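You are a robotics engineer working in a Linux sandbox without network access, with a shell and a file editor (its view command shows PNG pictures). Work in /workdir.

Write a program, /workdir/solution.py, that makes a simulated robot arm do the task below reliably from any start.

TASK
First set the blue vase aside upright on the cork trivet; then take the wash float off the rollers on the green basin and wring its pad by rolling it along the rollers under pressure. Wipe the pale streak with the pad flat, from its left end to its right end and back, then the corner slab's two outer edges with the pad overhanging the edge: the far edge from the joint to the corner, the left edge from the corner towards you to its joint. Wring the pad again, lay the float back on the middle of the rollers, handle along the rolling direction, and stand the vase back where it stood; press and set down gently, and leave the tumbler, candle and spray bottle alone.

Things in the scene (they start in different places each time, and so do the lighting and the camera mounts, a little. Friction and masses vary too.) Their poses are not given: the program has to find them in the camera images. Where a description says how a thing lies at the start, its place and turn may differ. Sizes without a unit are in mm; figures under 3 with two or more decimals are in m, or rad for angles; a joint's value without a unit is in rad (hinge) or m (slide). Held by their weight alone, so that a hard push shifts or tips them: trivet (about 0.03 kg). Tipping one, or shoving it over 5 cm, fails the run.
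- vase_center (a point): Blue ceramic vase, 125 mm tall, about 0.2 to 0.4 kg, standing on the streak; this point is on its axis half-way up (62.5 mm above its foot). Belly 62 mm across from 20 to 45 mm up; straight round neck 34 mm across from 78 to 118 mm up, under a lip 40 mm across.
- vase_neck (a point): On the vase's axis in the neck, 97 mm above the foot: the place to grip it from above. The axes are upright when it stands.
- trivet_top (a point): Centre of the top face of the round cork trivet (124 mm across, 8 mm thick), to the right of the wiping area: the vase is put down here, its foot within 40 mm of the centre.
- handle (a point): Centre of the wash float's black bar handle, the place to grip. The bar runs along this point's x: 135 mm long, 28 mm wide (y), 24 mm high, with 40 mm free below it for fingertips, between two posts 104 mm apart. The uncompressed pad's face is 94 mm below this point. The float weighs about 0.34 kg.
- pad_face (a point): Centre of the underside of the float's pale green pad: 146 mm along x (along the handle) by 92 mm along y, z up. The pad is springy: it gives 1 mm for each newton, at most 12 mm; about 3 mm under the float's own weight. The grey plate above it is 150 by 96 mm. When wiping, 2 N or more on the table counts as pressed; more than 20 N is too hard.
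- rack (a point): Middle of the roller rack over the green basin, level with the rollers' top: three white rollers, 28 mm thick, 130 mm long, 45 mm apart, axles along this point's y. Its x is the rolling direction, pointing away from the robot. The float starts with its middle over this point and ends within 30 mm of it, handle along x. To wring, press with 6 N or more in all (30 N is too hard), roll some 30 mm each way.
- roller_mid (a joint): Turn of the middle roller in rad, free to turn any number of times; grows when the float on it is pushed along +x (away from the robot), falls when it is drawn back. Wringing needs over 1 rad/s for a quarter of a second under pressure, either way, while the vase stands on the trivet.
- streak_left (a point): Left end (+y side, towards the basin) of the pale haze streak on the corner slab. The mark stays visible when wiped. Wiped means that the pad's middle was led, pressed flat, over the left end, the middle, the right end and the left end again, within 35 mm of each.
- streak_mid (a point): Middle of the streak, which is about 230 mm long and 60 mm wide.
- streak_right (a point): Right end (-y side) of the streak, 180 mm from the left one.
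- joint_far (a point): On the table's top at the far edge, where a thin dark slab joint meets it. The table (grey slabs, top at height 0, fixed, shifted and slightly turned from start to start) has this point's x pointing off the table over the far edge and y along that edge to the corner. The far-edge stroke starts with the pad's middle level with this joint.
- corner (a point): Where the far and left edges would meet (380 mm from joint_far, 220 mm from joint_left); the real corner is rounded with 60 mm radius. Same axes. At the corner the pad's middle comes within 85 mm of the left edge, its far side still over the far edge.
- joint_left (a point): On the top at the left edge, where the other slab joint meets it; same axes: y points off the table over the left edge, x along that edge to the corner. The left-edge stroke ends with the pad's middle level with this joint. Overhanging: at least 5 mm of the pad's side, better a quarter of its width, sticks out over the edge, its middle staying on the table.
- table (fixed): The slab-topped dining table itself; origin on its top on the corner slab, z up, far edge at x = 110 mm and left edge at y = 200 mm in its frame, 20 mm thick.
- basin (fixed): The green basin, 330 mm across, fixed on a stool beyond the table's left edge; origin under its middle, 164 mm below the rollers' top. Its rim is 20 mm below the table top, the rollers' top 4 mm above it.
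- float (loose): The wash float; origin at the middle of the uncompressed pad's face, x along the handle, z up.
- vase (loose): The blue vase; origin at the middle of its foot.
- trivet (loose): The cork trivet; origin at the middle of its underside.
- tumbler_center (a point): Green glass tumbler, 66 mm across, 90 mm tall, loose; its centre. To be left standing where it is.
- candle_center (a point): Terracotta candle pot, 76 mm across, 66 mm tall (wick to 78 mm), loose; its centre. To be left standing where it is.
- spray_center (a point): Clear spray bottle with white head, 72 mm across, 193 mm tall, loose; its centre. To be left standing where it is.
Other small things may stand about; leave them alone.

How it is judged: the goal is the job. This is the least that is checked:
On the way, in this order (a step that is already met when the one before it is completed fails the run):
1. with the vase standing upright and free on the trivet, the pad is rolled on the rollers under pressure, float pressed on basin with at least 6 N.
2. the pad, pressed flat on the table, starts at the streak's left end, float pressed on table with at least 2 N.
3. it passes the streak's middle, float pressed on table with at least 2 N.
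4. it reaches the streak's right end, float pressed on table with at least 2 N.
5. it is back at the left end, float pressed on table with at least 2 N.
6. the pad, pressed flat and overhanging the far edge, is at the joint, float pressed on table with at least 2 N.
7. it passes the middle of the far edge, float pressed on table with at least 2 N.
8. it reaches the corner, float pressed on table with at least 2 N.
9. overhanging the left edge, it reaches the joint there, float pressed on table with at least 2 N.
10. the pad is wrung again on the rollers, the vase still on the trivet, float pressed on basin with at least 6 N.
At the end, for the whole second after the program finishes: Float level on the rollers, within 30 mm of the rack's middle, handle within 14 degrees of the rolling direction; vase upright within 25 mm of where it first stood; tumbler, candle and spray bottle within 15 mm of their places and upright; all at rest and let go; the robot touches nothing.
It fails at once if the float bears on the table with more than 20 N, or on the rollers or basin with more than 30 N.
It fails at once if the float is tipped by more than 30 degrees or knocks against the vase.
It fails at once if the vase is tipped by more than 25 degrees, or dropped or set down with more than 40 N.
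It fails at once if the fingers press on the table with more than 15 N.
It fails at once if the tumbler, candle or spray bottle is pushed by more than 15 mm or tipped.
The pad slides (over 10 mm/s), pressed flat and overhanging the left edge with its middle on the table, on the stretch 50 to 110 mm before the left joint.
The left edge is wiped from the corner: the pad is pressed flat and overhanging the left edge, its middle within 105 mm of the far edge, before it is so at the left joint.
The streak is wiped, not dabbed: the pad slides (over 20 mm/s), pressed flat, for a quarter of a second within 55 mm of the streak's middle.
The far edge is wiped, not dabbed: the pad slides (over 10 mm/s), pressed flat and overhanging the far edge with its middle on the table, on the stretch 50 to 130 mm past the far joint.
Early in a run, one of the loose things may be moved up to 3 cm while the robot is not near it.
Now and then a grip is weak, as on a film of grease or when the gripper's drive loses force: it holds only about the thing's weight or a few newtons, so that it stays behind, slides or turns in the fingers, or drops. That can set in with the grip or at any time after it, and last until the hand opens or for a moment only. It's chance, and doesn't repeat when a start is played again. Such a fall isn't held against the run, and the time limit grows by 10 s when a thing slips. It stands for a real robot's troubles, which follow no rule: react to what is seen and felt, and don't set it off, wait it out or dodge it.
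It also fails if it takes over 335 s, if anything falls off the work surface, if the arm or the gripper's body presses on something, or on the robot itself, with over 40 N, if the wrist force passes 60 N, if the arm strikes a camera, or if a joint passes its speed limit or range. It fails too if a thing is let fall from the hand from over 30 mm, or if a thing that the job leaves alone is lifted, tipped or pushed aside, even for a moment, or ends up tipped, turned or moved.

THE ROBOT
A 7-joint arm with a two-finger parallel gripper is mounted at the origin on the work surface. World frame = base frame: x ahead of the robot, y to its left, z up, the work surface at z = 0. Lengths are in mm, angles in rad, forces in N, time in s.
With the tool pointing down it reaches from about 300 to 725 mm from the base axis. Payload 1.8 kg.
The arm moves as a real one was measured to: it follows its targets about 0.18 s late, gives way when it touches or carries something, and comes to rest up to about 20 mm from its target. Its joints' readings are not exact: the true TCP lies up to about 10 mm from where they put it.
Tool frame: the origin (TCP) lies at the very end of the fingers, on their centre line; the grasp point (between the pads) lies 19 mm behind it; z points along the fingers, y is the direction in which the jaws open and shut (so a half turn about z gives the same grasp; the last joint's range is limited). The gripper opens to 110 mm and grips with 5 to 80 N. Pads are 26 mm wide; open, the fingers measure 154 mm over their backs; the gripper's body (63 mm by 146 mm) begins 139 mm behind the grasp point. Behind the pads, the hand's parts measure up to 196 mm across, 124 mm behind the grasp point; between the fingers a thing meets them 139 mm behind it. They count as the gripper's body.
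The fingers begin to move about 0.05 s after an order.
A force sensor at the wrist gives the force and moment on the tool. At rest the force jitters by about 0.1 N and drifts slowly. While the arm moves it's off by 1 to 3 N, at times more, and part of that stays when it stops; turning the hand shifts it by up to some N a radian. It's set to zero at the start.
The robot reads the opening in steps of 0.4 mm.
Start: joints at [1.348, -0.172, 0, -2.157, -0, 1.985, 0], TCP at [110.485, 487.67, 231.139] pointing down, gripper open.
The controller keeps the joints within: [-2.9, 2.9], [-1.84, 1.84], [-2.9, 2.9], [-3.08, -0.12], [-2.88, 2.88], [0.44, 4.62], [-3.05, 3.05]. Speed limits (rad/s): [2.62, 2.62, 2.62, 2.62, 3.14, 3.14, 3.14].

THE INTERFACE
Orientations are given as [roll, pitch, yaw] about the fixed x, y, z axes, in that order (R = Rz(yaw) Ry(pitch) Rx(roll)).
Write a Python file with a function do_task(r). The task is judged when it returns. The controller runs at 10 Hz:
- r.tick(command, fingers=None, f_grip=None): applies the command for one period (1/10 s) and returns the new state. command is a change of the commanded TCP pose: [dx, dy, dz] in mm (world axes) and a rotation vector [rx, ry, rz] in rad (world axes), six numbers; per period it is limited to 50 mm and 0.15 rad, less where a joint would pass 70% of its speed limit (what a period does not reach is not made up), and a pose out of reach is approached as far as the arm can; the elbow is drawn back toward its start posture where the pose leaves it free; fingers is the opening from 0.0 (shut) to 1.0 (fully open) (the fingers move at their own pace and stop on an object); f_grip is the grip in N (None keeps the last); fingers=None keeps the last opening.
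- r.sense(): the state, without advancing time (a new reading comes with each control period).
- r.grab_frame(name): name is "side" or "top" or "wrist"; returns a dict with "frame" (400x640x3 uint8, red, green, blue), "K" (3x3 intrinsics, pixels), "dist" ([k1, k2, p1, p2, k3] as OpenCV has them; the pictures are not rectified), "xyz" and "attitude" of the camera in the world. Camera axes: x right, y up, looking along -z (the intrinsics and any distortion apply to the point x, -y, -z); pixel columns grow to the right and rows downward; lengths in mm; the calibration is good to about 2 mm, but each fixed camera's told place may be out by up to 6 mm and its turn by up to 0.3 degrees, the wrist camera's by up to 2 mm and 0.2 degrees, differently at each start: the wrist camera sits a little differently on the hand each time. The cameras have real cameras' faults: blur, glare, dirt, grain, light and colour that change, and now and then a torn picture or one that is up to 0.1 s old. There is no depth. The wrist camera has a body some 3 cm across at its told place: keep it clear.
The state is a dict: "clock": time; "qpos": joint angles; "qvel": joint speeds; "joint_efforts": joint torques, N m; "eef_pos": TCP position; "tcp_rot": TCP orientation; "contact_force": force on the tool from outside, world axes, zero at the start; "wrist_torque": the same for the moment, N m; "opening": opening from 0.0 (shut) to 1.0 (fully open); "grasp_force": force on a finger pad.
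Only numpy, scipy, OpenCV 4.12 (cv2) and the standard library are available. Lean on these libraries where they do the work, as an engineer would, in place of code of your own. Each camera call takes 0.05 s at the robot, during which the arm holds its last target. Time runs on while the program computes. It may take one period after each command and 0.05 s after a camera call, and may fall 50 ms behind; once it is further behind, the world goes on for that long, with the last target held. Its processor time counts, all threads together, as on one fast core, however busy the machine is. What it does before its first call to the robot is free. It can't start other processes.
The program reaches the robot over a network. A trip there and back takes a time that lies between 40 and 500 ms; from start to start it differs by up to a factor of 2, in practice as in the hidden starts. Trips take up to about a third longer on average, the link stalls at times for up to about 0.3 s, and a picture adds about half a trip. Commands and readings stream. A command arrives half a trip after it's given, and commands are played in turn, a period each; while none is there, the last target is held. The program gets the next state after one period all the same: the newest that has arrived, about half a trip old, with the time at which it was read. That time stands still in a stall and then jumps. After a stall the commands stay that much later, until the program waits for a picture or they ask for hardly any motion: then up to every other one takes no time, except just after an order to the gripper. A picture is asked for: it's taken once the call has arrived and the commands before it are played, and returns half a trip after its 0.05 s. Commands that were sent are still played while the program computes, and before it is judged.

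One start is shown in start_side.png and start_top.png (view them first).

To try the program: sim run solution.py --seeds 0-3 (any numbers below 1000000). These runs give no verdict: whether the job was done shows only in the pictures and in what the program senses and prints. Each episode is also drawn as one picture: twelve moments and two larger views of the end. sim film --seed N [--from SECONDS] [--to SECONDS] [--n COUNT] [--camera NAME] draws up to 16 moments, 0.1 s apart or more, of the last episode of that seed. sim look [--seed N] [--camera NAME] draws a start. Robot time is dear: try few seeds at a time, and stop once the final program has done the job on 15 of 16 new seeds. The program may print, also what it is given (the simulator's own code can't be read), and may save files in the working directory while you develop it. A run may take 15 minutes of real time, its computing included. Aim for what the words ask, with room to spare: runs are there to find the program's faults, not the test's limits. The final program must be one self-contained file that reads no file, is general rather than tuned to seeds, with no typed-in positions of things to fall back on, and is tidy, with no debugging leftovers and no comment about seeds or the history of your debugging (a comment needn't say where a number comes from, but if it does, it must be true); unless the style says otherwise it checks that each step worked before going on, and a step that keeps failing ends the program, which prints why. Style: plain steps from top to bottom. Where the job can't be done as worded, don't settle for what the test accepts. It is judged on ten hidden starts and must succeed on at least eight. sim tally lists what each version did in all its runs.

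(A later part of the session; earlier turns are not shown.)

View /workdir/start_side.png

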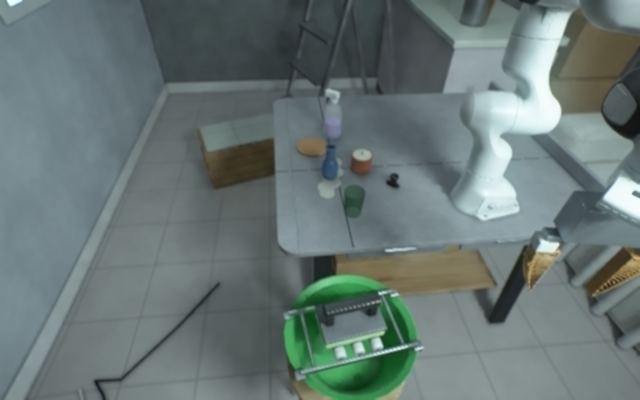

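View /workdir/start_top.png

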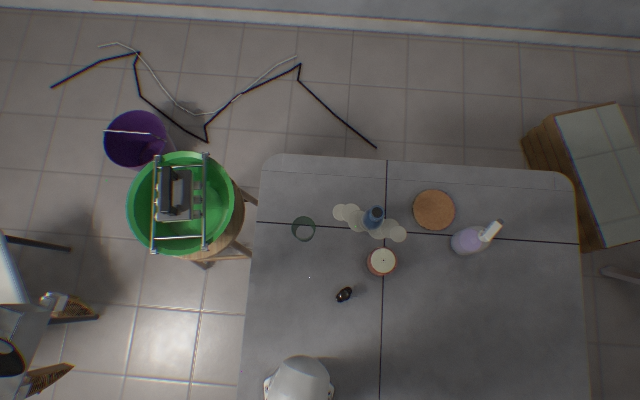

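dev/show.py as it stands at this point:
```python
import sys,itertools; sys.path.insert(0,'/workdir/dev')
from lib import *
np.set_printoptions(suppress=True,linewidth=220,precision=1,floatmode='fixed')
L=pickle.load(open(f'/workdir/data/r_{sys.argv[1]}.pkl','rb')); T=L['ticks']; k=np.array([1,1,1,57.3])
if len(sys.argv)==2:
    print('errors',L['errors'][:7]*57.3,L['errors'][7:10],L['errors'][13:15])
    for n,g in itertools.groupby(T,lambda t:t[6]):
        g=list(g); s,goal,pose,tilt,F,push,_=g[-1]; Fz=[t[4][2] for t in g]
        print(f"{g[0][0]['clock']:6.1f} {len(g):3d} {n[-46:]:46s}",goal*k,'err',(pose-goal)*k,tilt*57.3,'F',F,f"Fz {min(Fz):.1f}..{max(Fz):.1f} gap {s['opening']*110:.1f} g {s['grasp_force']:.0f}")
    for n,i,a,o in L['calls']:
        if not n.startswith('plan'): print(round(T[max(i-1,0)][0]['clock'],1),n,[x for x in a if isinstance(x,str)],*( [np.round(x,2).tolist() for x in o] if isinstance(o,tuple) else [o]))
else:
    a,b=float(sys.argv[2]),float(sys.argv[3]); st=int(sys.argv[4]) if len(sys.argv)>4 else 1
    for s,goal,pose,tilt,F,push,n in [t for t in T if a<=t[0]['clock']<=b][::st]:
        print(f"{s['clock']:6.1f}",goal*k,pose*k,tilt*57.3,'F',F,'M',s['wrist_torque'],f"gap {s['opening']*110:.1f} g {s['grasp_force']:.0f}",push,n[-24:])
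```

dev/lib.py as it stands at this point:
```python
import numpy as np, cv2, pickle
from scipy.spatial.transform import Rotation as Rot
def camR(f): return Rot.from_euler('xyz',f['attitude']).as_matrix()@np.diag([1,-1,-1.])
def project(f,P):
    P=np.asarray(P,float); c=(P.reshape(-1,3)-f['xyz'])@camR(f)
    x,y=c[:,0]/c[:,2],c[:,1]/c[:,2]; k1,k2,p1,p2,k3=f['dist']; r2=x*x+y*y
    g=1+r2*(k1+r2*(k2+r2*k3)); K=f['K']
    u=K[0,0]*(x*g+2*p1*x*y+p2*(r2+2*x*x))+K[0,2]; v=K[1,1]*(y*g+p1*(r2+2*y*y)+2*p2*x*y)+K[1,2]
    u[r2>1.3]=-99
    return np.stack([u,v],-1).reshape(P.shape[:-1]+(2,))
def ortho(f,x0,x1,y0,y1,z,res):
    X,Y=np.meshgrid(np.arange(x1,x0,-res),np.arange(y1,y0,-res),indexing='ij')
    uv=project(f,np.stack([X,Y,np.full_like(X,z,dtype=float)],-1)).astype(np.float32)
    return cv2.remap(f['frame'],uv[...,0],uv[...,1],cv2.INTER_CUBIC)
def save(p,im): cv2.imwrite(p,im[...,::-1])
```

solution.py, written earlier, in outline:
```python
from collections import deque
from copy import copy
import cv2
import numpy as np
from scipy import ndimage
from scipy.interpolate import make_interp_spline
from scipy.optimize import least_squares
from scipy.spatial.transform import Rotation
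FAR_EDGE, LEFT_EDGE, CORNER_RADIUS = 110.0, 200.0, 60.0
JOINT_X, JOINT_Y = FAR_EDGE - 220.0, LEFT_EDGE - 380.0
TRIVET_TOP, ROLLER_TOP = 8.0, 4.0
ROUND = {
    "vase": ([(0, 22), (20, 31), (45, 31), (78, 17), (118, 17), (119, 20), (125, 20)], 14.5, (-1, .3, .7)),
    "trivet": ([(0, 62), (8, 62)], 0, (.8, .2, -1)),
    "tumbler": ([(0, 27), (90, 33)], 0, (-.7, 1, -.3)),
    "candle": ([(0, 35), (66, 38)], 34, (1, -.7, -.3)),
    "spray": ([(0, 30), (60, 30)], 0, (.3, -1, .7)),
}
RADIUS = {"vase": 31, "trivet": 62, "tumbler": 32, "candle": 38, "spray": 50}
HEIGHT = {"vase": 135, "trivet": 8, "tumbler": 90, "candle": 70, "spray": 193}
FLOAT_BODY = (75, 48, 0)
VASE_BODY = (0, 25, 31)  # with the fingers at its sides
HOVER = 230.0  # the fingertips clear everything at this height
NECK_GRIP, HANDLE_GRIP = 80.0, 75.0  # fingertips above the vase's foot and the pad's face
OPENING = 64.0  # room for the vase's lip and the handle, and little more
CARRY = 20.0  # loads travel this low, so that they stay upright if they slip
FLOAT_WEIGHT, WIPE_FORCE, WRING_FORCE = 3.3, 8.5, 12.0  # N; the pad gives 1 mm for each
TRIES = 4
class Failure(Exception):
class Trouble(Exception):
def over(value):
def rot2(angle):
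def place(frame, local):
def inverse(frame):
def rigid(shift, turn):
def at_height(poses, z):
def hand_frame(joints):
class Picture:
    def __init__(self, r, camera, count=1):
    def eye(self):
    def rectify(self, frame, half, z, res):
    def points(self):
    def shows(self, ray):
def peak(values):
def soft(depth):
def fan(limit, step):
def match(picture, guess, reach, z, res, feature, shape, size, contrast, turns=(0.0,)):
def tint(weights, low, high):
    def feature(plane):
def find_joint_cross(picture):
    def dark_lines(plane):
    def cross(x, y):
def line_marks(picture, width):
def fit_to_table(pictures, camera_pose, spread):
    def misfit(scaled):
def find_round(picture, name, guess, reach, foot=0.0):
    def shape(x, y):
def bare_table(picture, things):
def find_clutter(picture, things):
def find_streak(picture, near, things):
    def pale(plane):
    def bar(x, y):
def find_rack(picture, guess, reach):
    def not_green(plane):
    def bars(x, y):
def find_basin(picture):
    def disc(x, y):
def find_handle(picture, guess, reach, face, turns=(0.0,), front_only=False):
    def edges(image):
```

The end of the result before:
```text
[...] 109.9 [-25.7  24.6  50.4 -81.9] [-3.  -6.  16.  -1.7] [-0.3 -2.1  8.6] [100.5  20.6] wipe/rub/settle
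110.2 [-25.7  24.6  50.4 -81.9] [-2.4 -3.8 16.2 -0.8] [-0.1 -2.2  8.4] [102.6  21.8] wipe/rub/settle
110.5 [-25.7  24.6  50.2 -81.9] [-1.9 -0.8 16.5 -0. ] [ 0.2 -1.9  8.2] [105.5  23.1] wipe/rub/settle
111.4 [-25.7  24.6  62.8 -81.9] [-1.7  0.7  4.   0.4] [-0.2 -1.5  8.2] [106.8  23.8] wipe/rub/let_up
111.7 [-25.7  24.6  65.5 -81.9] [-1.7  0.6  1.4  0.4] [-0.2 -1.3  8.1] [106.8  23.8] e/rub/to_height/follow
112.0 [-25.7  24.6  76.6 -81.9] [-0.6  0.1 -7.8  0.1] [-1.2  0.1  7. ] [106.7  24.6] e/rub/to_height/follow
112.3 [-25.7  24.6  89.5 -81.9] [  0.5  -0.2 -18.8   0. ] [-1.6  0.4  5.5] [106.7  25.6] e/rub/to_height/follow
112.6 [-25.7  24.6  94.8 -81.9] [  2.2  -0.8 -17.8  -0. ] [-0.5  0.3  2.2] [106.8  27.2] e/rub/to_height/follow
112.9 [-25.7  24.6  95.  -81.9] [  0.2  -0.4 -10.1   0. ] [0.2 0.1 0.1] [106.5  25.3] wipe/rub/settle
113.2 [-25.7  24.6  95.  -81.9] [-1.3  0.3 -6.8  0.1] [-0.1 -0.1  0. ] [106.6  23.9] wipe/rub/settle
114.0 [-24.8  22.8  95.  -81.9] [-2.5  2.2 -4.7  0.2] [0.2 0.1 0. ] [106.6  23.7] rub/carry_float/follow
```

```bash
cd /workdir && cp solution.py dev/v12.py; sim run dev/rec.py --seeds 104-107 | tee dev/r.log | grep -v "peaks\|drawn\|printed"; python3 dev/judge.py $(grep saved dev/r.log | awk '{print $2}'); sim tally | tail -2
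```

```text
seed 104: ran (192.19 s, 4.33 s of it while the program computed)
    Done.
    saved 122611
seed 105: ran (205.82 s, 4.21 s of it while the program computed)
    Done.
    saved 9dc45b
seed 106: ran (193.57 s, 4.78 s of it while the program computed)
    Done.
    saved c7bdeb
seed 107: ran (196.87 s, 4.83 s of it while the program computed)
    Done.
    saved 57df8a
4 run
===== 122611 t 189
 at {'vase': [-4.0, -25.0], 'trivet': [-169.0, -293.0], 'tumbler': [-136.0, -125.0], 'candle': [-177.0, 29.0], 'spray': [14.0, -359.0]}
 moved {'vase': '?', 'trivet': 0.6, 'tumbler': 0.2, 'candle': 0.2, 'spray': 1.1}
 min scores {'joint_cross': 0.67, 'rack': 0.65, 'basin': 0.65, 'roundvase': 0.71, 'roundtrivet': 0.59, 'roundtumbler': 0.9, 'roundcandle': 0.86, 'roundspray': 0.91, 'streak': 0.87} handle 0.47
 in hand [-1, -2, -2, -2, -2, -2, -2, -2]
 streak [[-1.1, -0.2, 1.3, 0.87], [-2.5, -2.2, 1.1, 0.88]] clutter [[-288.0, -113.0, 16.0], [-305.0, -95.0, 14.0]]
 wring t=71 F 9.2..13.4 slid 5.1..6.5 tilt 1.6 gap 295 roll -36..33 v -61..48
 wipe t=92 F 6.8..10.3 slid 4.4..5.6 tilt 0.8 gap 52 L 1 M 5 R 2 L 3 | left: inset 110 overhang -37 from joint 105
 wipe t=117 F 6.7..9.7 slid 4.7..6.2 tilt 1.2 gap 58 start 0 far inset 20..29 left inset 22..25 end 1
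 wring_an t=147 F 9.1..13.0 slid 4.8..7.0 tilt 1.5 gap 295 roll -36..31 v -61..47
 carry float: gap 61 z 13..26 Fz max 0.5 | vase: gap 26 z 22..28 home err 3.3 on trivet 2.5 float [-0.4 -2.5 -0. ]
===== 9dc45b t 202
 at {'vase': [37.0, 64.0], 'trivet': [13.0, -445.0], 'tumbler': [-144.0, 20.0], 'candle': [-187.0, -133.0], 'spray': [-106.0, -396.0]}
 moved {'vase': 1.0, 'trivet': 0.5, 'tumbler': '?', 'candle': 0.3, 'spray': 1.7}
 min scores {'joint_cross': 0.75, 'rack': 0.75, 'basin': 0.75, 'roundvase': 0.75, 'roundtrivet': 0.51, 'roundtumbler': 0.91, 'roundcandle': 0.85, 'roundspray': 0.87, 'streak': 0.87} handle 0.45
 in hand [-1, -1, -1, -1, -1, 0, -1, -1]
 streak [[38.9, 66.7, 25.2, 0.87], [39.8, 66.0, 25.4, 0.88]] clutter []
 wring t=82 F 9.2..15.0 slid -2.8..-1.4 tilt 1.4 gap 295 roll -36..34 v -59..42
 wipe t=103 F 7.0..9.9 slid -3.3..-1.7 tilt 1.3 gap 102 L 1 M 3 R 1 L 1 | left: inset 51 overhang 35 from joint 108
 wipe t=127 F 6.6..10.9 slid -3.5..-1.5 tilt 1.4 gap 76 start 1 far inset 11..29 left inset 22..24 end 2
 wring_an t=152 F 10.0..14.0 slid -3.4..-1.4 tilt 1.7 gap 296 roll -37..35 v -60..49
 carry float: gap 78 z 16..27 Fz max 0.5 | vase: gap 44 z 22..26 home err 0.9 on trivet 3.4 float [3.8 1.4 0.5]
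===== c7bdeb t 190
 at {'vase': [10.0, -48.0], 'trivet': [-52.0, -296.0], 'tumbler': [-204.0, 57.0], 'candle': [-205.0, -129.0], 'spray': [41.0, -359.0]}
 moved {'vase': 8.9, 'trivet': 0.1, 'tumbler': '?', 'candle': 0.4, 'spray': 0.2}
 min scores {'joint_cross': 0.77, 'rack': 0.75, 'basin': 0.75, 'roundvase': 0.79, 'roundtrivet': 0.59, 'roundtumbler': 0.84, 'roundcandle': 0.85, 'roundspray': 0.92, 'streak': 0.87} handle 0.63
 in hand [-1, -1, -1, -2, -2, -1, -1, -1]
 streak [[7.9, -38.3, -7.0, 0.87], [8.3, -37.7, -6.9, 0.89]] clutter []
 wring t=70 F 9.3..13.2 slid -3.2..-1.8 tilt 1.3 gap 312 roll -33..33 v -52..41
 wipe t=91 F 6.6..9.9 slid -3.5..-2.3 tilt 0.7 gap 40 L 1 M 8 R 1 L 3 | left: inset 146 overhang -68 from joint 128
 wipe t=118 F 6.8..11.2 slid -3.7..-1.8 tilt 1.1 gap 43 start 1 far inset 20..30 left inset 22..26 end 1
 wring_an t=148 F 9.5..12.8 slid -3.5..-1.8 tilt 1.4 gap 313 roll -35..32 v -55..47
 carry float: gap 42 z 11..27 Fz max 0.6 | vase: gap 41 z 17..25 home err 7.1 on trivet 14.0 float [ 2.6 -2.2 -0. ]
===== 57df8a t 194
 at {'vase': [-39.0, -61.0], 'trivet': [-21.0, -462.0], 'tumbler': [-172.0, -130.0], 'candle': [-169.0, 30.0], 'spray': [-139.0, -348.0]}
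 moved {'vase': '?', 'trivet': 0.0, 'tumbler': 0.0, 'candle': 0.7, 'spray': 0.3}
 min scores {'joint_cross': 0.7, 'rack': 0.7, 'basin': 0.7, 'roundvase': 0.78, 'roundtrivet': 0.57, 'roundtumbler': 0.87, 'roundcandle': 0.85, 'roundspray': 0.83, 'streak': 0.88} handle 0.35
 in hand [-3, -4, -5, -4, -5, -4, -4, -4]
 streak [[-37.3, -42.2, 9.3, 0.88], [-38.2, -42.3, 9.0, 0.89]] clutter [[-285.0, -93.0, 16.0], [-302.0, -83.0, 12.0]]
 wring t=74 F 9.1..13.6 slid 0.5..6.7 tilt 1.7 gap 284 roll -36..34 v -57..51
 wipe t=96 F 6.8..9.3 slid 5.6..6.6 tilt 1.2 gap 27 L 0 M 6 R 0 L 0 | left: inset 152 overhang -72 from joint 57
 wipe t=118 F 7.0..10.1 slid 5.0..6.9 tilt 0.9 gap 60 start 2 far inset 18..29 left inset 23..25 end 0
 wring_an t=148 F 9.1..13.5 slid 5.2..6.8 tilt 1.6 gap 285 roll -37..31 v -54..50
 carry float: gap 28 z 13..26 Fz max 0.7 | vase: gap 45 z 22..26 home err 1.8 on trivet 5.3 float [ 4.6 -1.8 -0.4]
version 12, dev/rec.py: 6 runs, on seeds 21,102,104-107; peak wrist force 13 N, highest fall 1 mm, largest shift of a thing to be left alone 7 mm
The program as it stands hasn't run.
```

View /workdir/pics/j.png

```bash
cd /workdir && python3 dev/show.py c7bdeb 22 42 4 | cut -c1-190 | tail -52
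```

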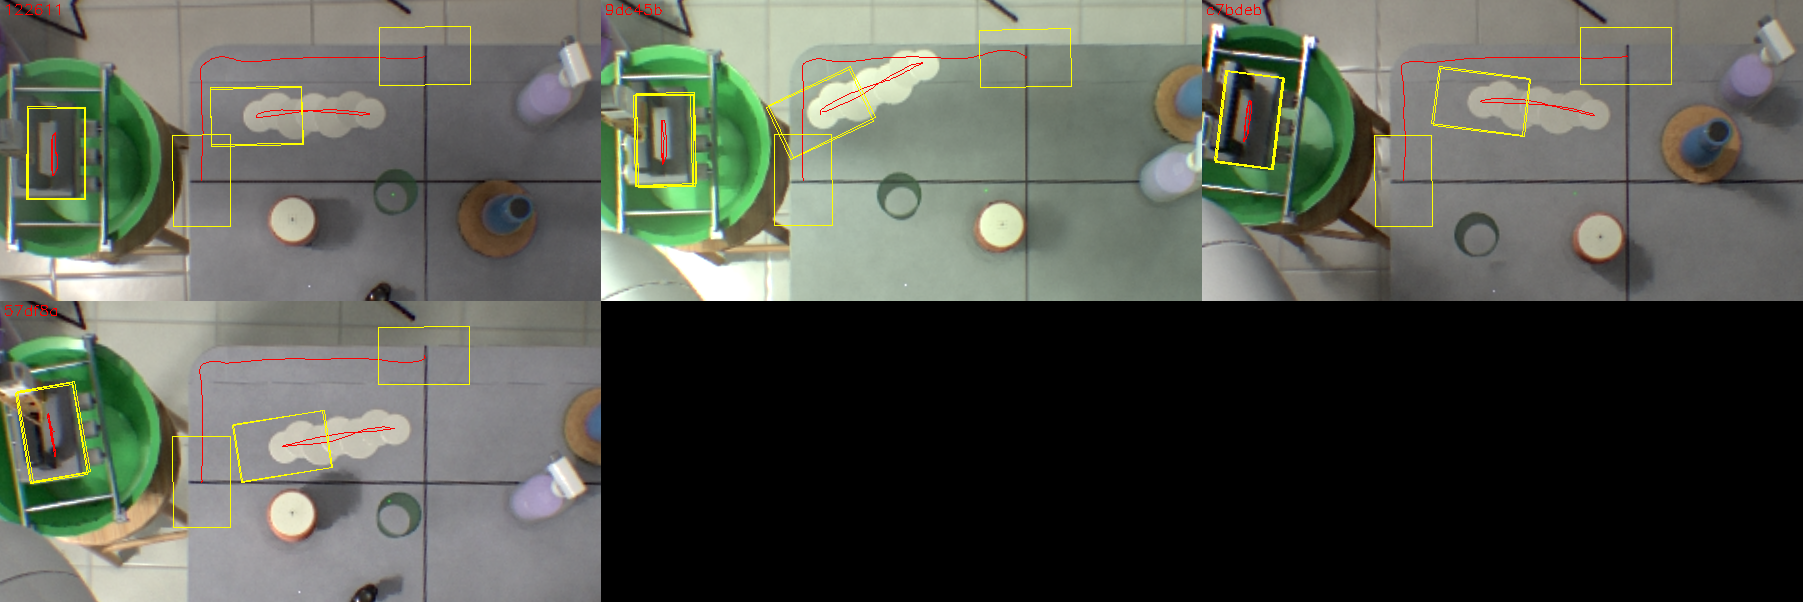

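```text
  22.0 [ 10.4 -48.2 230.0 -26.6] [ -4.1 -46.5 228.4 -26.8] [ 1.4 -0.2] F [ 0.3 -1.2  0.2] M [-0.1  0.0 -0.0] gap 110.0 g 0 None se/see_vase/hover/settle
  22.4 [ 10.4 -48.2 230.0 -26.6] [  2.3 -43.4 227.8 -26.5] [ 1.3 -0.5] F [ 0.1 -0.6  0.2] M [-0.0  0.0  0.0] gap 110.0 g 0 None se/see_vase/hover/settle
  22.8 [ 10.4 -48.2 230.0 -26.6] [  8.5 -41.4 229.3 -26.1] [ 1.1 -0.8] F [ 0.1 -0.4  0.2] M [-0.0  0.0  0.0] gap 110.0 g 0 None se/see_vase/hover/settle
  23.2 [ 10.4 -48.2 230.0 -26.6] [ 13.7 -43.8 229.7 -26.3] [ 1.0 -0.9] F [ 0.1 -0.5  0.2] M [-0.0  0.0  0.0] gap 110.0 g 0 None se/see_vase/hover/settle
  24.1 [ 10.4 -48.2 229.6 -26.6] [ 14.9 -46.8 229.3 -26.3] [ 0.7 -0.9] F [ 0.2 -0.4  0.3] M [-0.0  0.0  0.0] gap 110.0 g 0 None e/move_vase/grasp/follow
  24.6 [ 10.1 -48.1 208.4 -26.6] [ 14.9 -46.6 229.2 -26.1] [ 0.5 -0.9] F [ 0.2 -0.5  0.2] M [0.0 0.0 0.0] gap 64.1 g 0 None e/move_vase/grasp/follow
  24.9 [  9.5 -47.8 166.6 -26.6] [ 12.0 -47.5 218.5 -26.0] [0.4 0.2] F [ 0.2 -0.4  0.7] M [ 0.0 -0.0 -0.0] gap 64.1 g 0 None e/move_vase/grasp/follow
  25.3 [  9.2 -47.7 145.4 -26.6] [  9.7 -48.4 178.6 -26.2] [0.2 0.9] F [ 0.6 -0.5  0.6] M [ 0.0 -0.0  0.0] gap 64.1 g 0 None e/move_vase/grasp/follow
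  25.7 [  9.2 -47.7 145.0 -26.6] [  8.3 -48.0 148.7 -26.5] [0.0 1.0] F [ 0.3 -0.3 -0.0] M [ 0.0 -0.0  0.0] gap 64.1 g 0 None e/move_vase/grasp/settle
  26.2 [  9.2 -47.7 143.7 -26.6] [ 10.2 -47.9 147.6 -26.6] [-0.0  0.6] F [ 0.2 -0.5  0.1] M [ 0.0 -0.0  0.0] gap 64.1 g 0 None e/grasp/to_height/follow
  26.5 [  9.2 -47.7 125.5 -26.6] [ 11.2 -48.1 146.1 -26.6] [-0.0  0.3] F [ 0.1 -0.4  0.2] M [ 0.0 -0.0  0.0] gap 64.1 g 0 None e/grasp/to_height/follow
  27.0 [  9.2 -47.7  99.5 -26.6] [  8.7 -47.9 133.1 -26.6] [-0.1 -0.1] F [ 0.1 -0.4  0.6] M [ 0.0 -0.0  0.0] gap 64.1 g 0 None e/grasp/to_height/follow
  27.4 [  9.2 -47.7  81.3 -26.6] [  6.2 -47.9 107.0 -26.7] [-0.1 -0.2] F [ 0.4 -0.2  0.6] M [ 0.0 -0.0  0.0] gap 64.1 g 0 None e/grasp/to_height/follow
  27.7 [  9.2 -47.7  80.0 -26.6] [  6.7 -48.1  89.3 -26.7] [-0.2 -0.1] F [ 0.4 -0.5  0.1] M [0.0 0.0 0.0] gap 64.1 g 0 None e/move_vase/grasp/settle
  28.2 [  9.2 -47.7  80.0 -26.6] [  7.3 -48.0  81.8 -26.6] [-0.2  0.0] F [0.0 0.1 0.1] M [0.0 0.0 0.0] gap 64.1 g 0 None e_vase/grasp/set_fingers
  28.6 [  9.2 -47.7  80.0 -26.6] [  7.3 -47.7  81.8 -26.6] [-0.1  0.0] F [0.1 0.2 0.1] M [ 0.2 -0.1  0.0] gap 41.3 g 1 None e_vase/grasp/set_fingers
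  29.0 [  9.2 -47.7  80.2 -26.6] [  7.5 -47.8  81.7 -26.6] [-0.1 -0.0] F [0.1 0.2 0.9] M [-0.0  0.1  0.0] gap 34.0 g 29 None se/lift/to_height/follow
  29.3 [  9.2 -47.7  89.4 -26.6] [  7.5 -47.9  81.7 -26.6] [-0.1 -0.0] F [-0.0  0.3  1.0] M [-0.0  0.1  0.0] gap 34.0 g 29 None se/lift/to_height/follow
  29.7 [  9.2 -47.7 102.1 -26.6] [  7.6 -47.9  81.8 -26.7] [-0.1 -0.0] F [-0.1  0.2  0.7] M [-0.1  0.1 -0.0] gap 34.0 g 29 None se/lift/to_height/follow
  30.2 [  9.2 -47.7 103.0 -26.6] [ 13.9 -48.2  86.6 -26.6] [-0.1 -0.7] F [ 0.2  0.2 -2.4] M [0.0 0.0 0.0] gap 34.0 g 29 None de/move_vase/lift/settle
  30.6 [  9.2 -47.7 103.0 -26.6] [ 17.8 -48.5  89.8 -26.6] [-0.2 -1.1] F [ 0.1  0.3 -2.2] M [0.0 0.1 0.0] gap 34.0 g 29 None de/move_vase/lift/settle
  31.0 [  9.2 -47.7 103.0 -26.6] [ 16.3 -48.6  90.2 -26.6] [-0.1 -0.9] F [ 0.1  0.0 -2.4] M [ 0.0  0.0 -0.0] gap 34.0 g 29 None de/move_vase/lift/settle
  31.4 [  9.2 -47.7 103.0 -26.6] [ 12.0 -48.0  97.3 -26.6] [-0.0 -0.5] F [ 0.2  0.3 -2.5] M [0.0 0.0 0.0] gap 34.0 g 29 None de/move_vase/lift/settle
  31.8 [  9.2 -47.7 103.0 -26.6] [  8.9 -47.4 101.6 -26.6] [ 0.0 -0.1] F [ 0.0 -0.0 -2.3] M [0.0 0.0 0.0] gap 34.0 g 29 None de/move_vase/lift/settle
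  32.2 [  8.8 -48.9 103.0 -26.7] [  7.7 -47.2 102.7 -26.6] [0.1 0.0] F [ 0.0  0.1 -0.1] M [0.0 0.0 0.0] gap 34.0 g 29 None e_aside/move_vase/follow
  32.5 [  3.4 -66.3 103.0 -27.0] [  7.8 -47.3 103.2 -26.7] [0.1 0.0] F [-0.0  0.0 -0.2] M [ 0.0 -0.0 -0.0] gap 34.0 g 29 None e_aside/move_vase/follow
  33.0 [ -4.4 -91.1 103.0 -27.6] [  6.7 -55.5 103.3 -27.5] [0.1 0.0] F [0.0 0.2 0.1] M [ 0.1 -0.0 -0.0] gap 34.0 g 29 None e_aside/move_vase/follow
  33.4 [ -12.1 -115.9  103.0  -28.3] [  2.8 -78.4 103.3 -29.0] [0.0 0.0] F [ 0.2 -0.3 -0.2] M [ 0.0 -0.0  0.0] gap 34.0 g 29 None e_aside/move_vase/follow
  33.7 [ -19.8 -140.7  103.0  -29.0] [  -2.8 -103.6  103.6  -29.0] [-0.1  0.1] F [ 0.1  0.6 -0.1] M [ 0.0 -0.0 -0.0] gap 34.0 g 29 None e_aside/move_vase/follow
  34.1 [ -27.3 -165.5  103.0  -29.9] [ -10.3 -129.2  104.5  -28.8] [-0.2  0.1] F [-0.0  0.1  0.0] M [ 0.0 -0.0  0.0] gap 34.0 g 29 None e_aside/move_vase/follow
  34.6 [ -34.7 -190.5  103.0  -30.9] [ -22.3 -155.2  104.2  -29.4] [-0.2  0.3] F [-0.0  0.5 -0.1] M [ 0.0 -0.0  0.0] gap 34.0 g 29 None e_aside/move_vase/follow
  35.0 [ -41.8 -215.5  103.0  -32.0] [ -33.0 -179.8  103.8  -30.4] [-0.2  0.4] F [ 0.1  0.3 -0.3] M [ 0.0 -0.0  0.0] gap 34.0 g 29 None e_aside/move_vase/follow
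  35.4 [ -48.5 -240.6  103.0  -33.0] [ -43.5 -204.3  103.9  -31.4] [-0.2  0.4] F [ 0.0  0.0 -0.0] M [ 0.0 -0.0  0.0] gap 34.0 g 29 None e_aside/move_vase/follow
  35.8 [ -54.5 -265.8  103.0  -34.1] [ -55.1 -228.1  104.0  -32.5] [-0.3  0.4] F [0.3 0.3 0.0] M [ 0.1 -0.0 -0.0] gap 34.0 g 29 None e_aside/move_vase/follow
  36.1 [ -58.9 -287.7  103.0  -34.8] [ -60.9 -251.9  107.1  -33.5] [-0.5 -0.0] F [0.0 0.3 0.0] M [0.1 0.0 0.0] gap 34.0 g 29 None e_aside/move_vase/follow
  36.6 [ -59.6 -291.3  103.0  -34.9] [ -59.6 -278.6  105.5  -34.5] [-0.5 -0.5] F [-0.1 -0.2 -0.3] M [0.0 0.0 0.0] gap 34.0 g 29 None e_aside/move_vase/settle
  37.0 [ -59.6 -291.3  103.0  -34.9] [ -57.5 -292.3  101.8  -35.0] [-0.5 -0.5] F [ 0.0 -0.4  0.1] M [ 0.0  0.0 -0.0] gap 34.0 g 29 None e_aside/move_vase/settle
  37.4 [ -59.6 -291.3  100.5  -34.9] [ -57.5 -292.1  101.4  -35.0] [-0.3 -0.3] F [ 0.0  0.3 -0.1] M [0.1 0.0 0.0] gap 34.0 g 29 5 se_aside/move_vase/press
  37.8 [ -59.6 -291.3   95.4  -34.9] [ -58.4 -291.5  101.7  -35.0] [-0.0 -0.2] F [ 0.0  0.1 -0.0] M [0.0 0.0 0.0] gap 34.0 g 29 5 se_aside/move_vase/press
  38.2 [ -59.6 -291.3   90.5  -34.9] [ -59.5 -290.6   98.3  -35.0] [0.3 0.1] F [-0.0  0.1  0.1] M [ 0.0 -0.0  0.0] gap 34.0 g 29 5 se_aside/move_vase/press
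  38.6 [ -59.6 -291.3   85.5  -34.9] [ -61.0 -289.4   93.5  -35.0] [0.6 0.4] F [ 0.0  0.4 -0.1] M [-0.0 -0.0  0.0] gap 34.0 g 29 5 se_aside/move_vase/press
  38.9 [ -59.6 -291.3   80.4  -34.9] [ -62.1 -288.3   90.0  -35.0] [0.8 0.7] F [0.0 0.3 0.6] M [0.0 0.1 0.0] gap 34.0 g 29 5 se_aside/move_vase/press
  39.4 [ -59.6 -291.3   77.8  -34.9] [ -62.0 -288.2   89.9  -35.0] [0.9 0.6] F [-0.1  0.3  2.6] M [-0.0  0.1  0.0] gap 34.0 g 29 5 se_aside/move_vase/press
  39.7 [ -59.6 -291.3   85.9  -34.9] [ -61.2 -288.7   89.9  -35.0] [0.9 0.5] F [-0.5  0.4  4.4] M [0.1 0.3 0.0] gap 34.0 g 29 None move_vase/release/let_up
  40.2 [ -59.6 -291.3   85.9  -34.9] [ -59.2 -290.1   90.2  -35.0] [0.7 0.1] F [-1.0  0.4  5.4] M [0.1 0.4 0.0] gap 34.0 g 29 None vase/release/set_fingers
  40.6 [ -59.6 -291.3   85.9  -34.9] [ -56.7 -290.1   90.7  -34.9] [ 0.5 -0.2] F [0.1 0.2 2.7] M [ 0.0  0.0 -0.0] gap 64.1 g 0 None vase/release/set_fingers
  41.0 [ -59.6 -291.3   92.8  -34.9] [ -55.7 -291.2   90.2  -34.9] [ 0.4 -0.3] F [0.1 0.1 2.5] M [ 0.0 -0.0  0.0] gap 64.1 g 0 None release/to_height/follow
  41.4 [ -59.6 -291.3  134.0  -34.9] [ -57.2 -292.1   88.1  -34.8] [ 0.2 -0.2] F [0.1 0.1 2.5] M [ 0.0 -0.0  0.0] gap 64.1 g 0 None release/to_height/follow
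  41.7 [ -59.6 -291.3  182.0  -34.9] [ -55.1 -294.3   94.7  -34.6] [-0.3 -0.7] F [0.0 0.2 2.0] M [0.1 0.0 0.0] gap 64.1 g 0 None release/to_height/follow
```

```bash
cd /workdir && sim run dev/rec.py --seeds 108-111 | tee dev/r.log | grep -v "peaks\|drawn\|printed"; python3 dev/judge.py $(grep saved dev/r.log | awk '{print $2}'); sim tally | tail -2
```

```text
seed 108: ran (192.24 s, 5.01 s of it while the program computed)
    Done.
    saved 080840
seed 109: ran (198.7 s, 4.38 s of it while the program computed)
    Done.
    saved 8db27d
seed 110: ran (201.73 s, 3.62 s of it while the program computed)
    Done.
    saved a3d06c
seed 111: ran (109.86 s, 1.76 s of it while the program computed)
    Trouble while wringing the pad: the fingers closed to 0 mm on a part 28 mm wide.
    Trouble while wringing the pad: the fingers closed to 0 mm on a part 28 mm wide.
    Trouble while wringing the pad: the fingers closed to 0 mm on a part 28 mm wide.
    Trouble while wringing the pad: the fingers closed to 0 mm on a part 28 mm wide.
    Stopped: wringing the pad went wrong 4 times.
    saved ce5bcc
4 run
===== 080840 t 189
 at {'vase': [39.0, -149.0], 'trivet': [-29.0, -435.0], 'tumbler': [-185.0, 20.0], 'candle': [-187.0, -225.0], 'spray': [-132.0, -361.0]}
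 moved {'vase': 1.8, 'trivet': 0.2, 'tumbler': '?', 'candle': '?', 'spray': 0.2}
 min scores {'joint_cross': 0.66, 'rack': 0.73, 'basin': 0.73, 'roundvase': 0.8, 'roundtrivet': 0.54, 'roundtumbler': 0.91, 'roundcandle': 0.9, 'roundspray': 0.86, 'streak': 0.88} handle 0.44
 in hand [-2, -2, -2, -2, -2, -2, -2, -2]
 streak [[40.5, -123.0, 2.9, 0.88], [41.0, -122.6, 3.3, 0.88]] clutter [[-284.0, -103.0, 11.0], [-309.0, -90.0, 11.0]]
 wring t=72 F 9.7..13.2 slid -1.8..-0.4 tilt 1.6 gap 290 roll -36..36 v -64..49
 wipe t=96 F 6.5..9.7 slid -1.6..-0.2 tilt 1.0 gap 88 L 2 M 2 R 1 L 0 | left: inset 230 overhang -155 from joint 144
 wipe t=121 F 6.8..11.3 slid -2.2..-0.0 tilt 1.2 gap 75 start 1 far inset 13..30 left inset 23..26 end 0
 wring_an t=145 F 9.4..14.0 slid -1.8..-0.2 tilt 1.7 gap 290 roll -36..35 v -60..45
 carry float: gap 78 z 13..27 Fz max 0.7 | vase: gap 44 z 22..26 home err 1.9 on trivet 4.6 float [ 2.6  1.5 -0.1]
===== 8db27d t 195
 at {'vase': [-28.0, -37.0], 'trivet': [36.0, -395.0], 'tumbler': [-138.0, 21.0], 'candle': [-157.0, -143.0], 'spray': [-134.0, -374.0]}
 moved {'vase': '?', 'trivet': 0.1, 'tumbler': 0.4, 'candle': 0.1, 'spray': 1.8}
 min scores {'joint_cross': 0.7, 'rack': 0.66, 'basin': 0.66, 'roundvase': 0.79, 'roundtrivet': 0.58, 'roundtumbler': 0.91, 'roundcandle': 0.88, 'roundspray': 0.88, 'streak': 0.84} handle 0.52
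 in hand [-2, -3, -3, -4, -4, -3, -4, -3]
 streak [[-37.7, -2.4, 3.6, 0.88], [-39.5, -1.6, 4.2, 0.84]] clutter [[-290.0, -105.0, 30.0]]
 wring t=74 F 9.4..14.5 slid 1.3..2.8 tilt 1.8 gap 300 roll -33..33 v -61..50
 wipe t=93 F 6.4..9.9 slid 1.5..2.5 tilt 0.8 gap 24 L 2 M 11 R 0 L 1 | left: inset 110 overhang -30 from joint 67
 wipe t=118 F 6.5..10.6 slid 1.0..2.3 tilt 1.1 gap 74 start 1 far inset 19..29 left inset 23..25 end 1
 wring_an t=147 F 9.4..13.3 slid 1.3..3.0 tilt 1.7 gap 299 roll -37..33 v -60..47
 carry float: gap 27 z 12..28 Fz max 0.5 | vase: gap 59 z 23..27 home err 0.6 on trivet 7.1 float [ 1.2 -1.7 -0.1]
===== a3d06c t 199
 at {'vase': [12.0, 141.0], 'trivet': [5.0, -473.0], 'tumbler': [-139.0, 75.0], 'candle': [-193.0, -133.0], 'spray': [-102.0, -248.0]}
 moved {'vase': 4.0, 'trivet': 0.1, 'tumbler': 0.1, 'candle': 0.5, 'spray': 3.0}
 min scores {'joint_cross': 0.73, 'rack': 0.73, 'basin': 0.73, 'roundvase': 0.73, 'roundtrivet': 0.59, 'roundtumbler': 0.91, 'roundcandle': 0.88, 'roundspray': 0.75, 'streak': 0.77} handle 0.49
 in hand [-1, -1, -1, -2, -2, -1, -2, -2]
 streak [[22.9, 119.5, 25.1, 0.77], [23.0, 118.5, 23.9, 0.78]] clutter [[-293.0, -103.0, 12.0]]
 wring t=78 F 9.3..14.0 slid -1.2..0.5 tilt 1.4 gap 262 roll -35..34 v -61..45
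 wipe t=97 F 6.6..9.8 slid -1.8..-0.1 tilt 1.1 gap 82 L 1 M 5 R 0 L 1 | left: inset -2 overhang 88 from joint 96
 wipe t=123 F 6.7..10.3 slid -1.8..0.4 tilt 1.2 gap 23 start -1 far inset 12..30 left inset 21..26 end 1
 wring_an t=147 F 9.7..12.9 slid -1.3..0.6 tilt 1.4 gap 259 roll -33..33 v -57..41
 carry float: gap 27 z 13..27 Fz max 0.6 | vase: gap 48 z 22..26 home err 2.9 on trivet 3.5 float [ 1.1  0.8 -0.1]
===== ce5bcc t 107
 at {'vase': [-22.0, 88.0], 'trivet': [-112.0, -329.0], 'tumbler': [-120.0, -74.0], 'candle': [-179.0, 20.0], 'spray': [43.0, -348.0]}
 moved {'vase': '?', 'trivet': 2.0, 'tumbler': 0.0, 'candle': 0.0, 'spray': 0.5}
 min scores {'joint_cross': 0.67, 'rack': 0.81, 'basin': 0.81, 'roundvase': 0.73, 'roundtrivet': 0.59, 'roundtumbler': 0.82, 'roundcandle': 0.84, 'roundspray': 0.92, 'streak': 0.88} handle 0.42
 in hand []
 streak [[-18.3, 74.7, 3.2, 0.88], [-18.6, 76.9, 3.2, 0.88]] clutter [[-272.0, -82.0, 18.0]]
version 12, dev/rec.py: 10 runs, on seeds 21,102,104-111; peak wrist force 17 N, highest fall 1 mm, largest shift of a thing to be left alone 418 mm
The program as it stands hasn't run.
Traceback (most recent call last):
  File "/workdir/dev/judge.py", line 55, in <module>
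    print(f' | vase: gap {clearance(V[:,[0,1,3]],VASE_BODY,o2).min():.0f} z {V[:,2].min()-80:.0f}..{V[:,2].max()-80:.0f}',end=' ')
                                    ~^^^^^^^^^^^
IndexError: too many indices for array: array is 1-dimensional, but 2 were indexed
```

```bash
cd /workdir && cat dev/pics.py; python3 - <<'E'
import sys; sys.path.insert(0,'/workdir/dev'); sys.path.insert(0,'/workdir')
from lib import pickle,save
from solution import *
np.set_printoptions(suppress=True,linewidth=220,precision=2)
L=pickle.load(open('data/r_ce5bcc.pkl','rb'))
for n,i,a,o in L['calls']:
    if n in('find_handle','find_rack'): print(n,i,a[:3],o)
ps=[p for p in L['pics'] if 'see_float' in p[4]]
save('pics/a.png',np.hstack([p[1][0]['frame'] for p in (ps[0],ps[-1])]))
E
python3 dev/show.py ce5bcc 58 75 4 | cut -c1-190 | tail -42
```

View /workdir/pics/a.png

```text
import sys; sys.path.insert(0,'/workdir/dev')
from lib import *
L=pickle.load(open(f'/workdir/data/r_{sys.argv[1]}.pkl','rb')); T=L['ticks']
ims=[]
for j,(c,g,p,i,n) in enumerate(L['pics']):
    if len(sys.argv)>2 and not float(sys.argv[2])<=T[max(i-1,0)][0]['clock']<=float(sys.argv[3]): continue
    im=cv2.resize(g[-1]['frame'],None,fx=.7,fy=.7,interpolation=cv2.INTER_AREA); cv2.putText(im,f"{j} {T[max(i-1,0)][0]['clock']:.0f} {n[-40:]}",(3,14),0,.45,(255,0,0)); ims.append(im)
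while len(ims)%4: ims.append(ims[0]*0)
save('/workdir/pics/a.png',np.vstack([np.hstack(ims[i:i+4]) for i in range(0,len(ims),4)]))
find_rack 0 [array([  2.19, 424.9 ,   0.  ]), 20] (array([  1.5 , 424.56,   0.17]), np.float32(0.80686694))
find_rack 137 [array([  1.5 , 424.56,   0.17]), 25] (array([  2.87, 421.82,   0.18]), np.float32(0.88626474))
find_rack 472 [array([  2.87, 421.82,   0.18]), 25] (array([  2.96, 421.91,   0.18]), np.float32(0.88400084))
find_handle 485 [array([  1.5 , 424.56,   0.17]), 70, 0.7000000000000002] (array([-11.44, 463.04,   0.19]), np.float32(0.41930425))
find_handle 640 [array([-18.2 , 443.15,   0.18]), 70, 0.7000000000000002] (array([ -9.29, 502.79,   0.19]), np.float32(0.488696))
find_handle 757 [array([-10.02, 503.27,   0.19]), 70, 0.7000000000000002] (array([-38.75, 511.03,   0.18]), np.float32(0.47766834))
find_handle 862 [array([-37.26, 512.58,   0.18]), 70, 0.7000000000000002] (array([-31.51, 515.56,   0.18]), np.float32(0.47576588))
  58.1 [-42.8 416.8 230.0   9.9] [-40.1 417.3 229.9   9.6] [-0.1 -0.0] F [0.0 0.0 2.7] M [ 0.0  0.0 -0.0] gap 110.0 g 0 None ing/rub/take_float/grasp
  58.5 [-38.6 423.0 218.1  10.0] [-40.1 417.3 229.9   9.5] [-0.1 -0.0] F [0.1 0.1 2.6] M [0.0 0.0 0.0] gap 65.5 g 0 None /take_float/grasp/follow
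  58.9 [-25.4 442.5 180.4  10.4] [-41.3 418.6 228.9   9.6] [-0.2  0.0] F [0.0 0.0 3.0] M [0.0 0.0 0.0] gap 64.1 g 0 None /take_float/grasp/follow
  59.3 [-13.4 460.1 146.4  10.7] [-40.9 429.4 192.2  10.3] [-0.8  1.2] F [ 0.2 -0.2  3.3] M [ 0.1 -0.0  0.0] gap 64.1 g 0 None /take_float/grasp/follow
  59.7 [-11.4 463.0 140.7  10.8] [-27.0 448.3 154.6  10.7] [-0.5  1.3] F [-0.1 -0.1  2.7] M [ 0.1 -0.1  0.0] gap 64.1 g 0 None /take_float/grasp/settle
  60.1 [-11.4 463.0 140.7  10.8] [-16.8 457.3 149.1  10.7] [-0.2  0.9] F [0.2 0.3 2.6] M [ 0.1 -0.0  0.0] gap 64.1 g 0 None /take_float/grasp/settle
  60.5 [-11.4 463.0 140.7  10.8] [-13.6 459.0 151.7  10.7] [-0.1  0.4] F [0.2 0.1 2.9] M [0.0 0.0 0.0] gap 64.1 g 0 None /take_float/grasp/settle
  60.9 [-11.4 463.0 140.7  10.8] [-11.5 461.7 148.7  10.8] [-0.0 -0.0] F [ 0.0 -0.0  2.9] M [0.0 0.0 0.0] gap 64.1 g 0 None /take_float/grasp/settle
  61.3 [-11.4 463.0 140.7  10.8] [-10.2 463.3 142.8  10.9] [-0.1 -0.1] F [ 0.0 -0.1  2.7] M [ 0.0 -0.0  0.0] gap 64.1 g 0 None /take_float/grasp/settle
  61.7 [-11.4 463.0 139.4  10.8] [ -9.7 463.0 141.8  10.9] [-0.2 -0.2] F [ 0.0 -0.0  2.9] M [0.0 0.0 0.0] gap 64.1 g 0 None t/grasp/to_height/follow
  62.1 [-11.4 463.0 121.2  10.8] [ -9.8 463.2 141.7  10.8] [-0.2 -0.2] F [0.1 0.1 3.0] M [0.0 0.0 0.0] gap 64.1 g 0 None t/grasp/to_height/follow
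  62.5 [-11.4 463.0  95.2  10.8] [ -9.7 464.3 129.1  10.7] [-0.0 -0.2] F [0.0 0.1 3.3] M [ 0.0  0.0 -0.0] gap 64.1 g 0 None t/grasp/to_height/follow
  62.9 [-11.4 463.0  77.0  10.8] [-10.4 463.9 103.9  10.7] [ 0.0 -0.1] F [-0.1  0.2  3.8] M [-0.0  0.1  0.0] gap 64.1 g 1 None t/grasp/to_height/follow
  63.3 [-11.4 463.0  75.7  10.8] [-10.4 464.0  95.7  10.7] [ 0.2 -0.4] F [-1.4 -0.6 10.7] M [-0.5  0.5 -0.0] gap 64.1 g 5 None /take_float/grasp/settle
  63.7 [-11.4 463.0  75.7  10.8] [-11.5 472.2  86.5  10.7] [ 1.0 -0.5] F [-0.4  2.8  7.8] M [0.8 0.1 0.0] gap 64.1 g 3 None /take_float/grasp/settle
  64.1 [-11.4 463.0  75.7  10.8] [-11.3 471.4  86.1  10.6] [ 1.0 -0.4] F [-0.4  3.2  7.9] M [0.9 0.2 0.0] gap 64.1 g 3 None /take_float/grasp/settle
  64.5 [-11.4 463.0  75.7  10.8] [-10.8 468.3  84.4  10.4] [ 0.8 -0.4] F [-0.3  3.7  9.2] M [1.0 0.1 0.0] gap 64.1 g 3 None /take_float/grasp/settle
  64.9 [-11.4 463.0  75.7  10.8] [-10.8 467.5  82.8  10.3] [ 0.7 -0.3] F [-0.3  4.2 10.4] M [1.1 0.1 0.0] gap 64.1 g 4 None /take_float/grasp/settle
  65.3 [-11.4 463.0  75.7  10.8] [-10.9 467.4  81.7  10.3] [ 0.7 -0.3] F [-0.3  4.5 11.7] M [1.2 0.1 0.0] gap 63.8 g 4 None /take_float/grasp/settle
  65.7 [-11.4 463.0  75.7  10.8] [-11.0 466.8  79.9  10.3] [ 0.6 -0.2] F [-0.5  5.2 13.0] M [1.3 0.3 0.0] gap 63.8 g 7 None /take_float/grasp/settle
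  66.1 [-11.4 463.0  75.7  10.8] [-11.0 466.9  79.9  10.3] [ 0.6 -0.2] F [-1.1  4.9 14.5] M [1.2 0.3 0.0] gap 63.8 g 6 None /take_float/grasp/settle
  66.5 [-11.4 463.0  75.7  10.8] [-11.0 466.8  79.8  10.4] [ 0.6 -0.2] F [-1.3  5.0 14.9] M [1.2 0.4 0.0] gap 63.8 g 6 None /take_float/grasp/settle
  66.9 [-11.4 463.0  75.7  10.8] [-11.1 466.7  79.7  10.6] [ 0.5 -0.2] F [-1.6  5.2 16.1] M [ 1.2  0.5 -0.0] gap 63.8 g 7 None /take_float/grasp/settle
  67.3 [-11.4 463.0  75.7  10.8] [-11.2 466.6  79.6  10.7] [ 0.5 -0.2] F [-1.9  5.5 17.1] M [ 1.2  0.5 -0.0] gap 63.8 g 7 None /take_float/grasp/settle
  67.7 [-11.4 463.0  75.7  10.8] [-11.2 466.6  79.6  10.7] [ 0.5 -0.2] F [-0.1  0.0  0.2] M [ 1.3  0.6 -0.0] gap 63.8 g 8 None _float/grasp/set_fingers
  68.1 [-11.4 463.0  75.7  10.8] [-15.1 452.1  63.3  10.6] [-0.9  0.9] F [ 1.2 -2.1 -6.1] M [ 0.0 -0.0  0.0] gap 11.2 g 0 None _float/grasp/set_fingers
  68.5 [-11.4 463.0  75.7  10.8] [-18.2 443.1  45.0  10.5] [-2.0  1.9] F [  1.9  -4.2 -13.4] M [ 0.5 -0.0 -0.0] gap 0.4 g 1 None _float/grasp/set_fingers
  68.9 [-11.4 463.0  75.7  10.8] [-17.0 444.9  46.8  10.6] [-1.8  1.7] F [  2.1  -5.3 -14.3] M [ 0.1 -0.1 -0.0] gap 0.4 g 0 None ndon/release/set_fingers
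  69.2 [-11.4 463.0  75.7  10.8] [-10.2 442.9  49.1  10.8] [-1.6  1.2] F [  1.7  -5.0 -15.1] M [ 0.6  0.3 -0.0] gap 3.5 g 1 None ndon/release/set_fingers
  69.7 [-11.4 463.0  75.7  10.8] [  2.9 437.1  54.2  10.9] [-1.0  0.2] F [  2.1  -5.6 -15.1] M [ 0.2  0.1 -0.0] gap 64.1 g 0 None ndon/release/set_fingers
  70.1 [-11.4 463.0  83.1  10.8] [  3.5 442.7  59.9  11.2] [-0.5 -0.3] F [  2.2  -5.2 -15.3] M [ 0.2  0.0 -0.0] gap 64.1 g 0 None release/to_height/follow
  70.5 [-11.4 463.0 127.1  10.8] [  0.2 446.2  64.8  11.6] [-0.2 -0.6] F [  2.2  -5.5 -15.4] M [0.0 0.0 0.0] gap 64.1 g 0 None release/to_height/follow
  70.9 [-11.4 463.0 178.6  10.8] [  0.1 454.0  96.5  12.0] [ 0.9 -1.7] F [  2.1  -5.7 -15.6] M [ 0.0  0.1 -0.0] gap 64.1 g 0 None release/to_height/follow
  71.3 [-11.4 463.0 222.6  10.8] [ -7.6 455.5 154.4  12.0] [ 0.8 -1.6] F [  2.1  -5.9 -15.1] M [-0.0  0.1 -0.0] gap 64.1 g 0 None release/to_height/follow
  71.7 [-11.4 463.0 230.0  10.8] [-12.5 459.1 202.2  11.4] [ 0.3 -1.0] F [  2.3  -6.1 -15.1] M [0.0 0.1 0.0] gap 64.1 g 0 None ke_float/see_float/hover
  72.1 [-31.2 452.2 230.0  10.7] [-13.2 460.6 226.5  11.0] [ 0.2 -0.7] F [  2.1  -5.9 -14.7] M [ 0.0  0.0 -0.0] gap 73.2 g 0 None t/see_float/hover/follow
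  72.5 [-61.8 435.3 230.0  10.5] [-15.4 460.0 227.5  10.8] [ 0.0 -0.2] F [  2.4  -5.8 -15.0] M [ 0.0  0.0 -0.0] gap 110.0 g 0 None t/see_float/hover/follow
  72.9 [-62.4 434.9 230.0  10.5] [-47.7 445.5 226.6  10.6] [-1.0  1.2] F [  2.5  -5.6 -15.3] M [ 0.1  0.0 -0.0] gap 110.0 g 0 None t/see_float/hover/settle
  73.3 [-62.4 434.9 230.0  10.5] [-63.1 435.0 232.8  10.6] [-1.2  1.5] F [  1.8  -6.0 -15.1] M [ 0.1 -0.0 -0.0] gap 110.0 g 0 None t/see_float/hover/settle
  74.3 [-62.3 435.2 229.7  10.5] [-63.4 434.7 229.0  10.6] [-0.6  0.7] F [  2.1  -5.7 -15.0] M [ 0.0 -0.0  0.0] gap 110.0 g 0 None /take_float/grasp/follow
  74.8 [-52.6 447.5 213.5  10.5] [-62.9 435.2 229.8  10.6] [-0.5  0.6] F [  2.1  -5.6 -15.2] M [ 0.0 -0.0 -0.0] gap 64.1 g 0 None /take_float/grasp/follow
```

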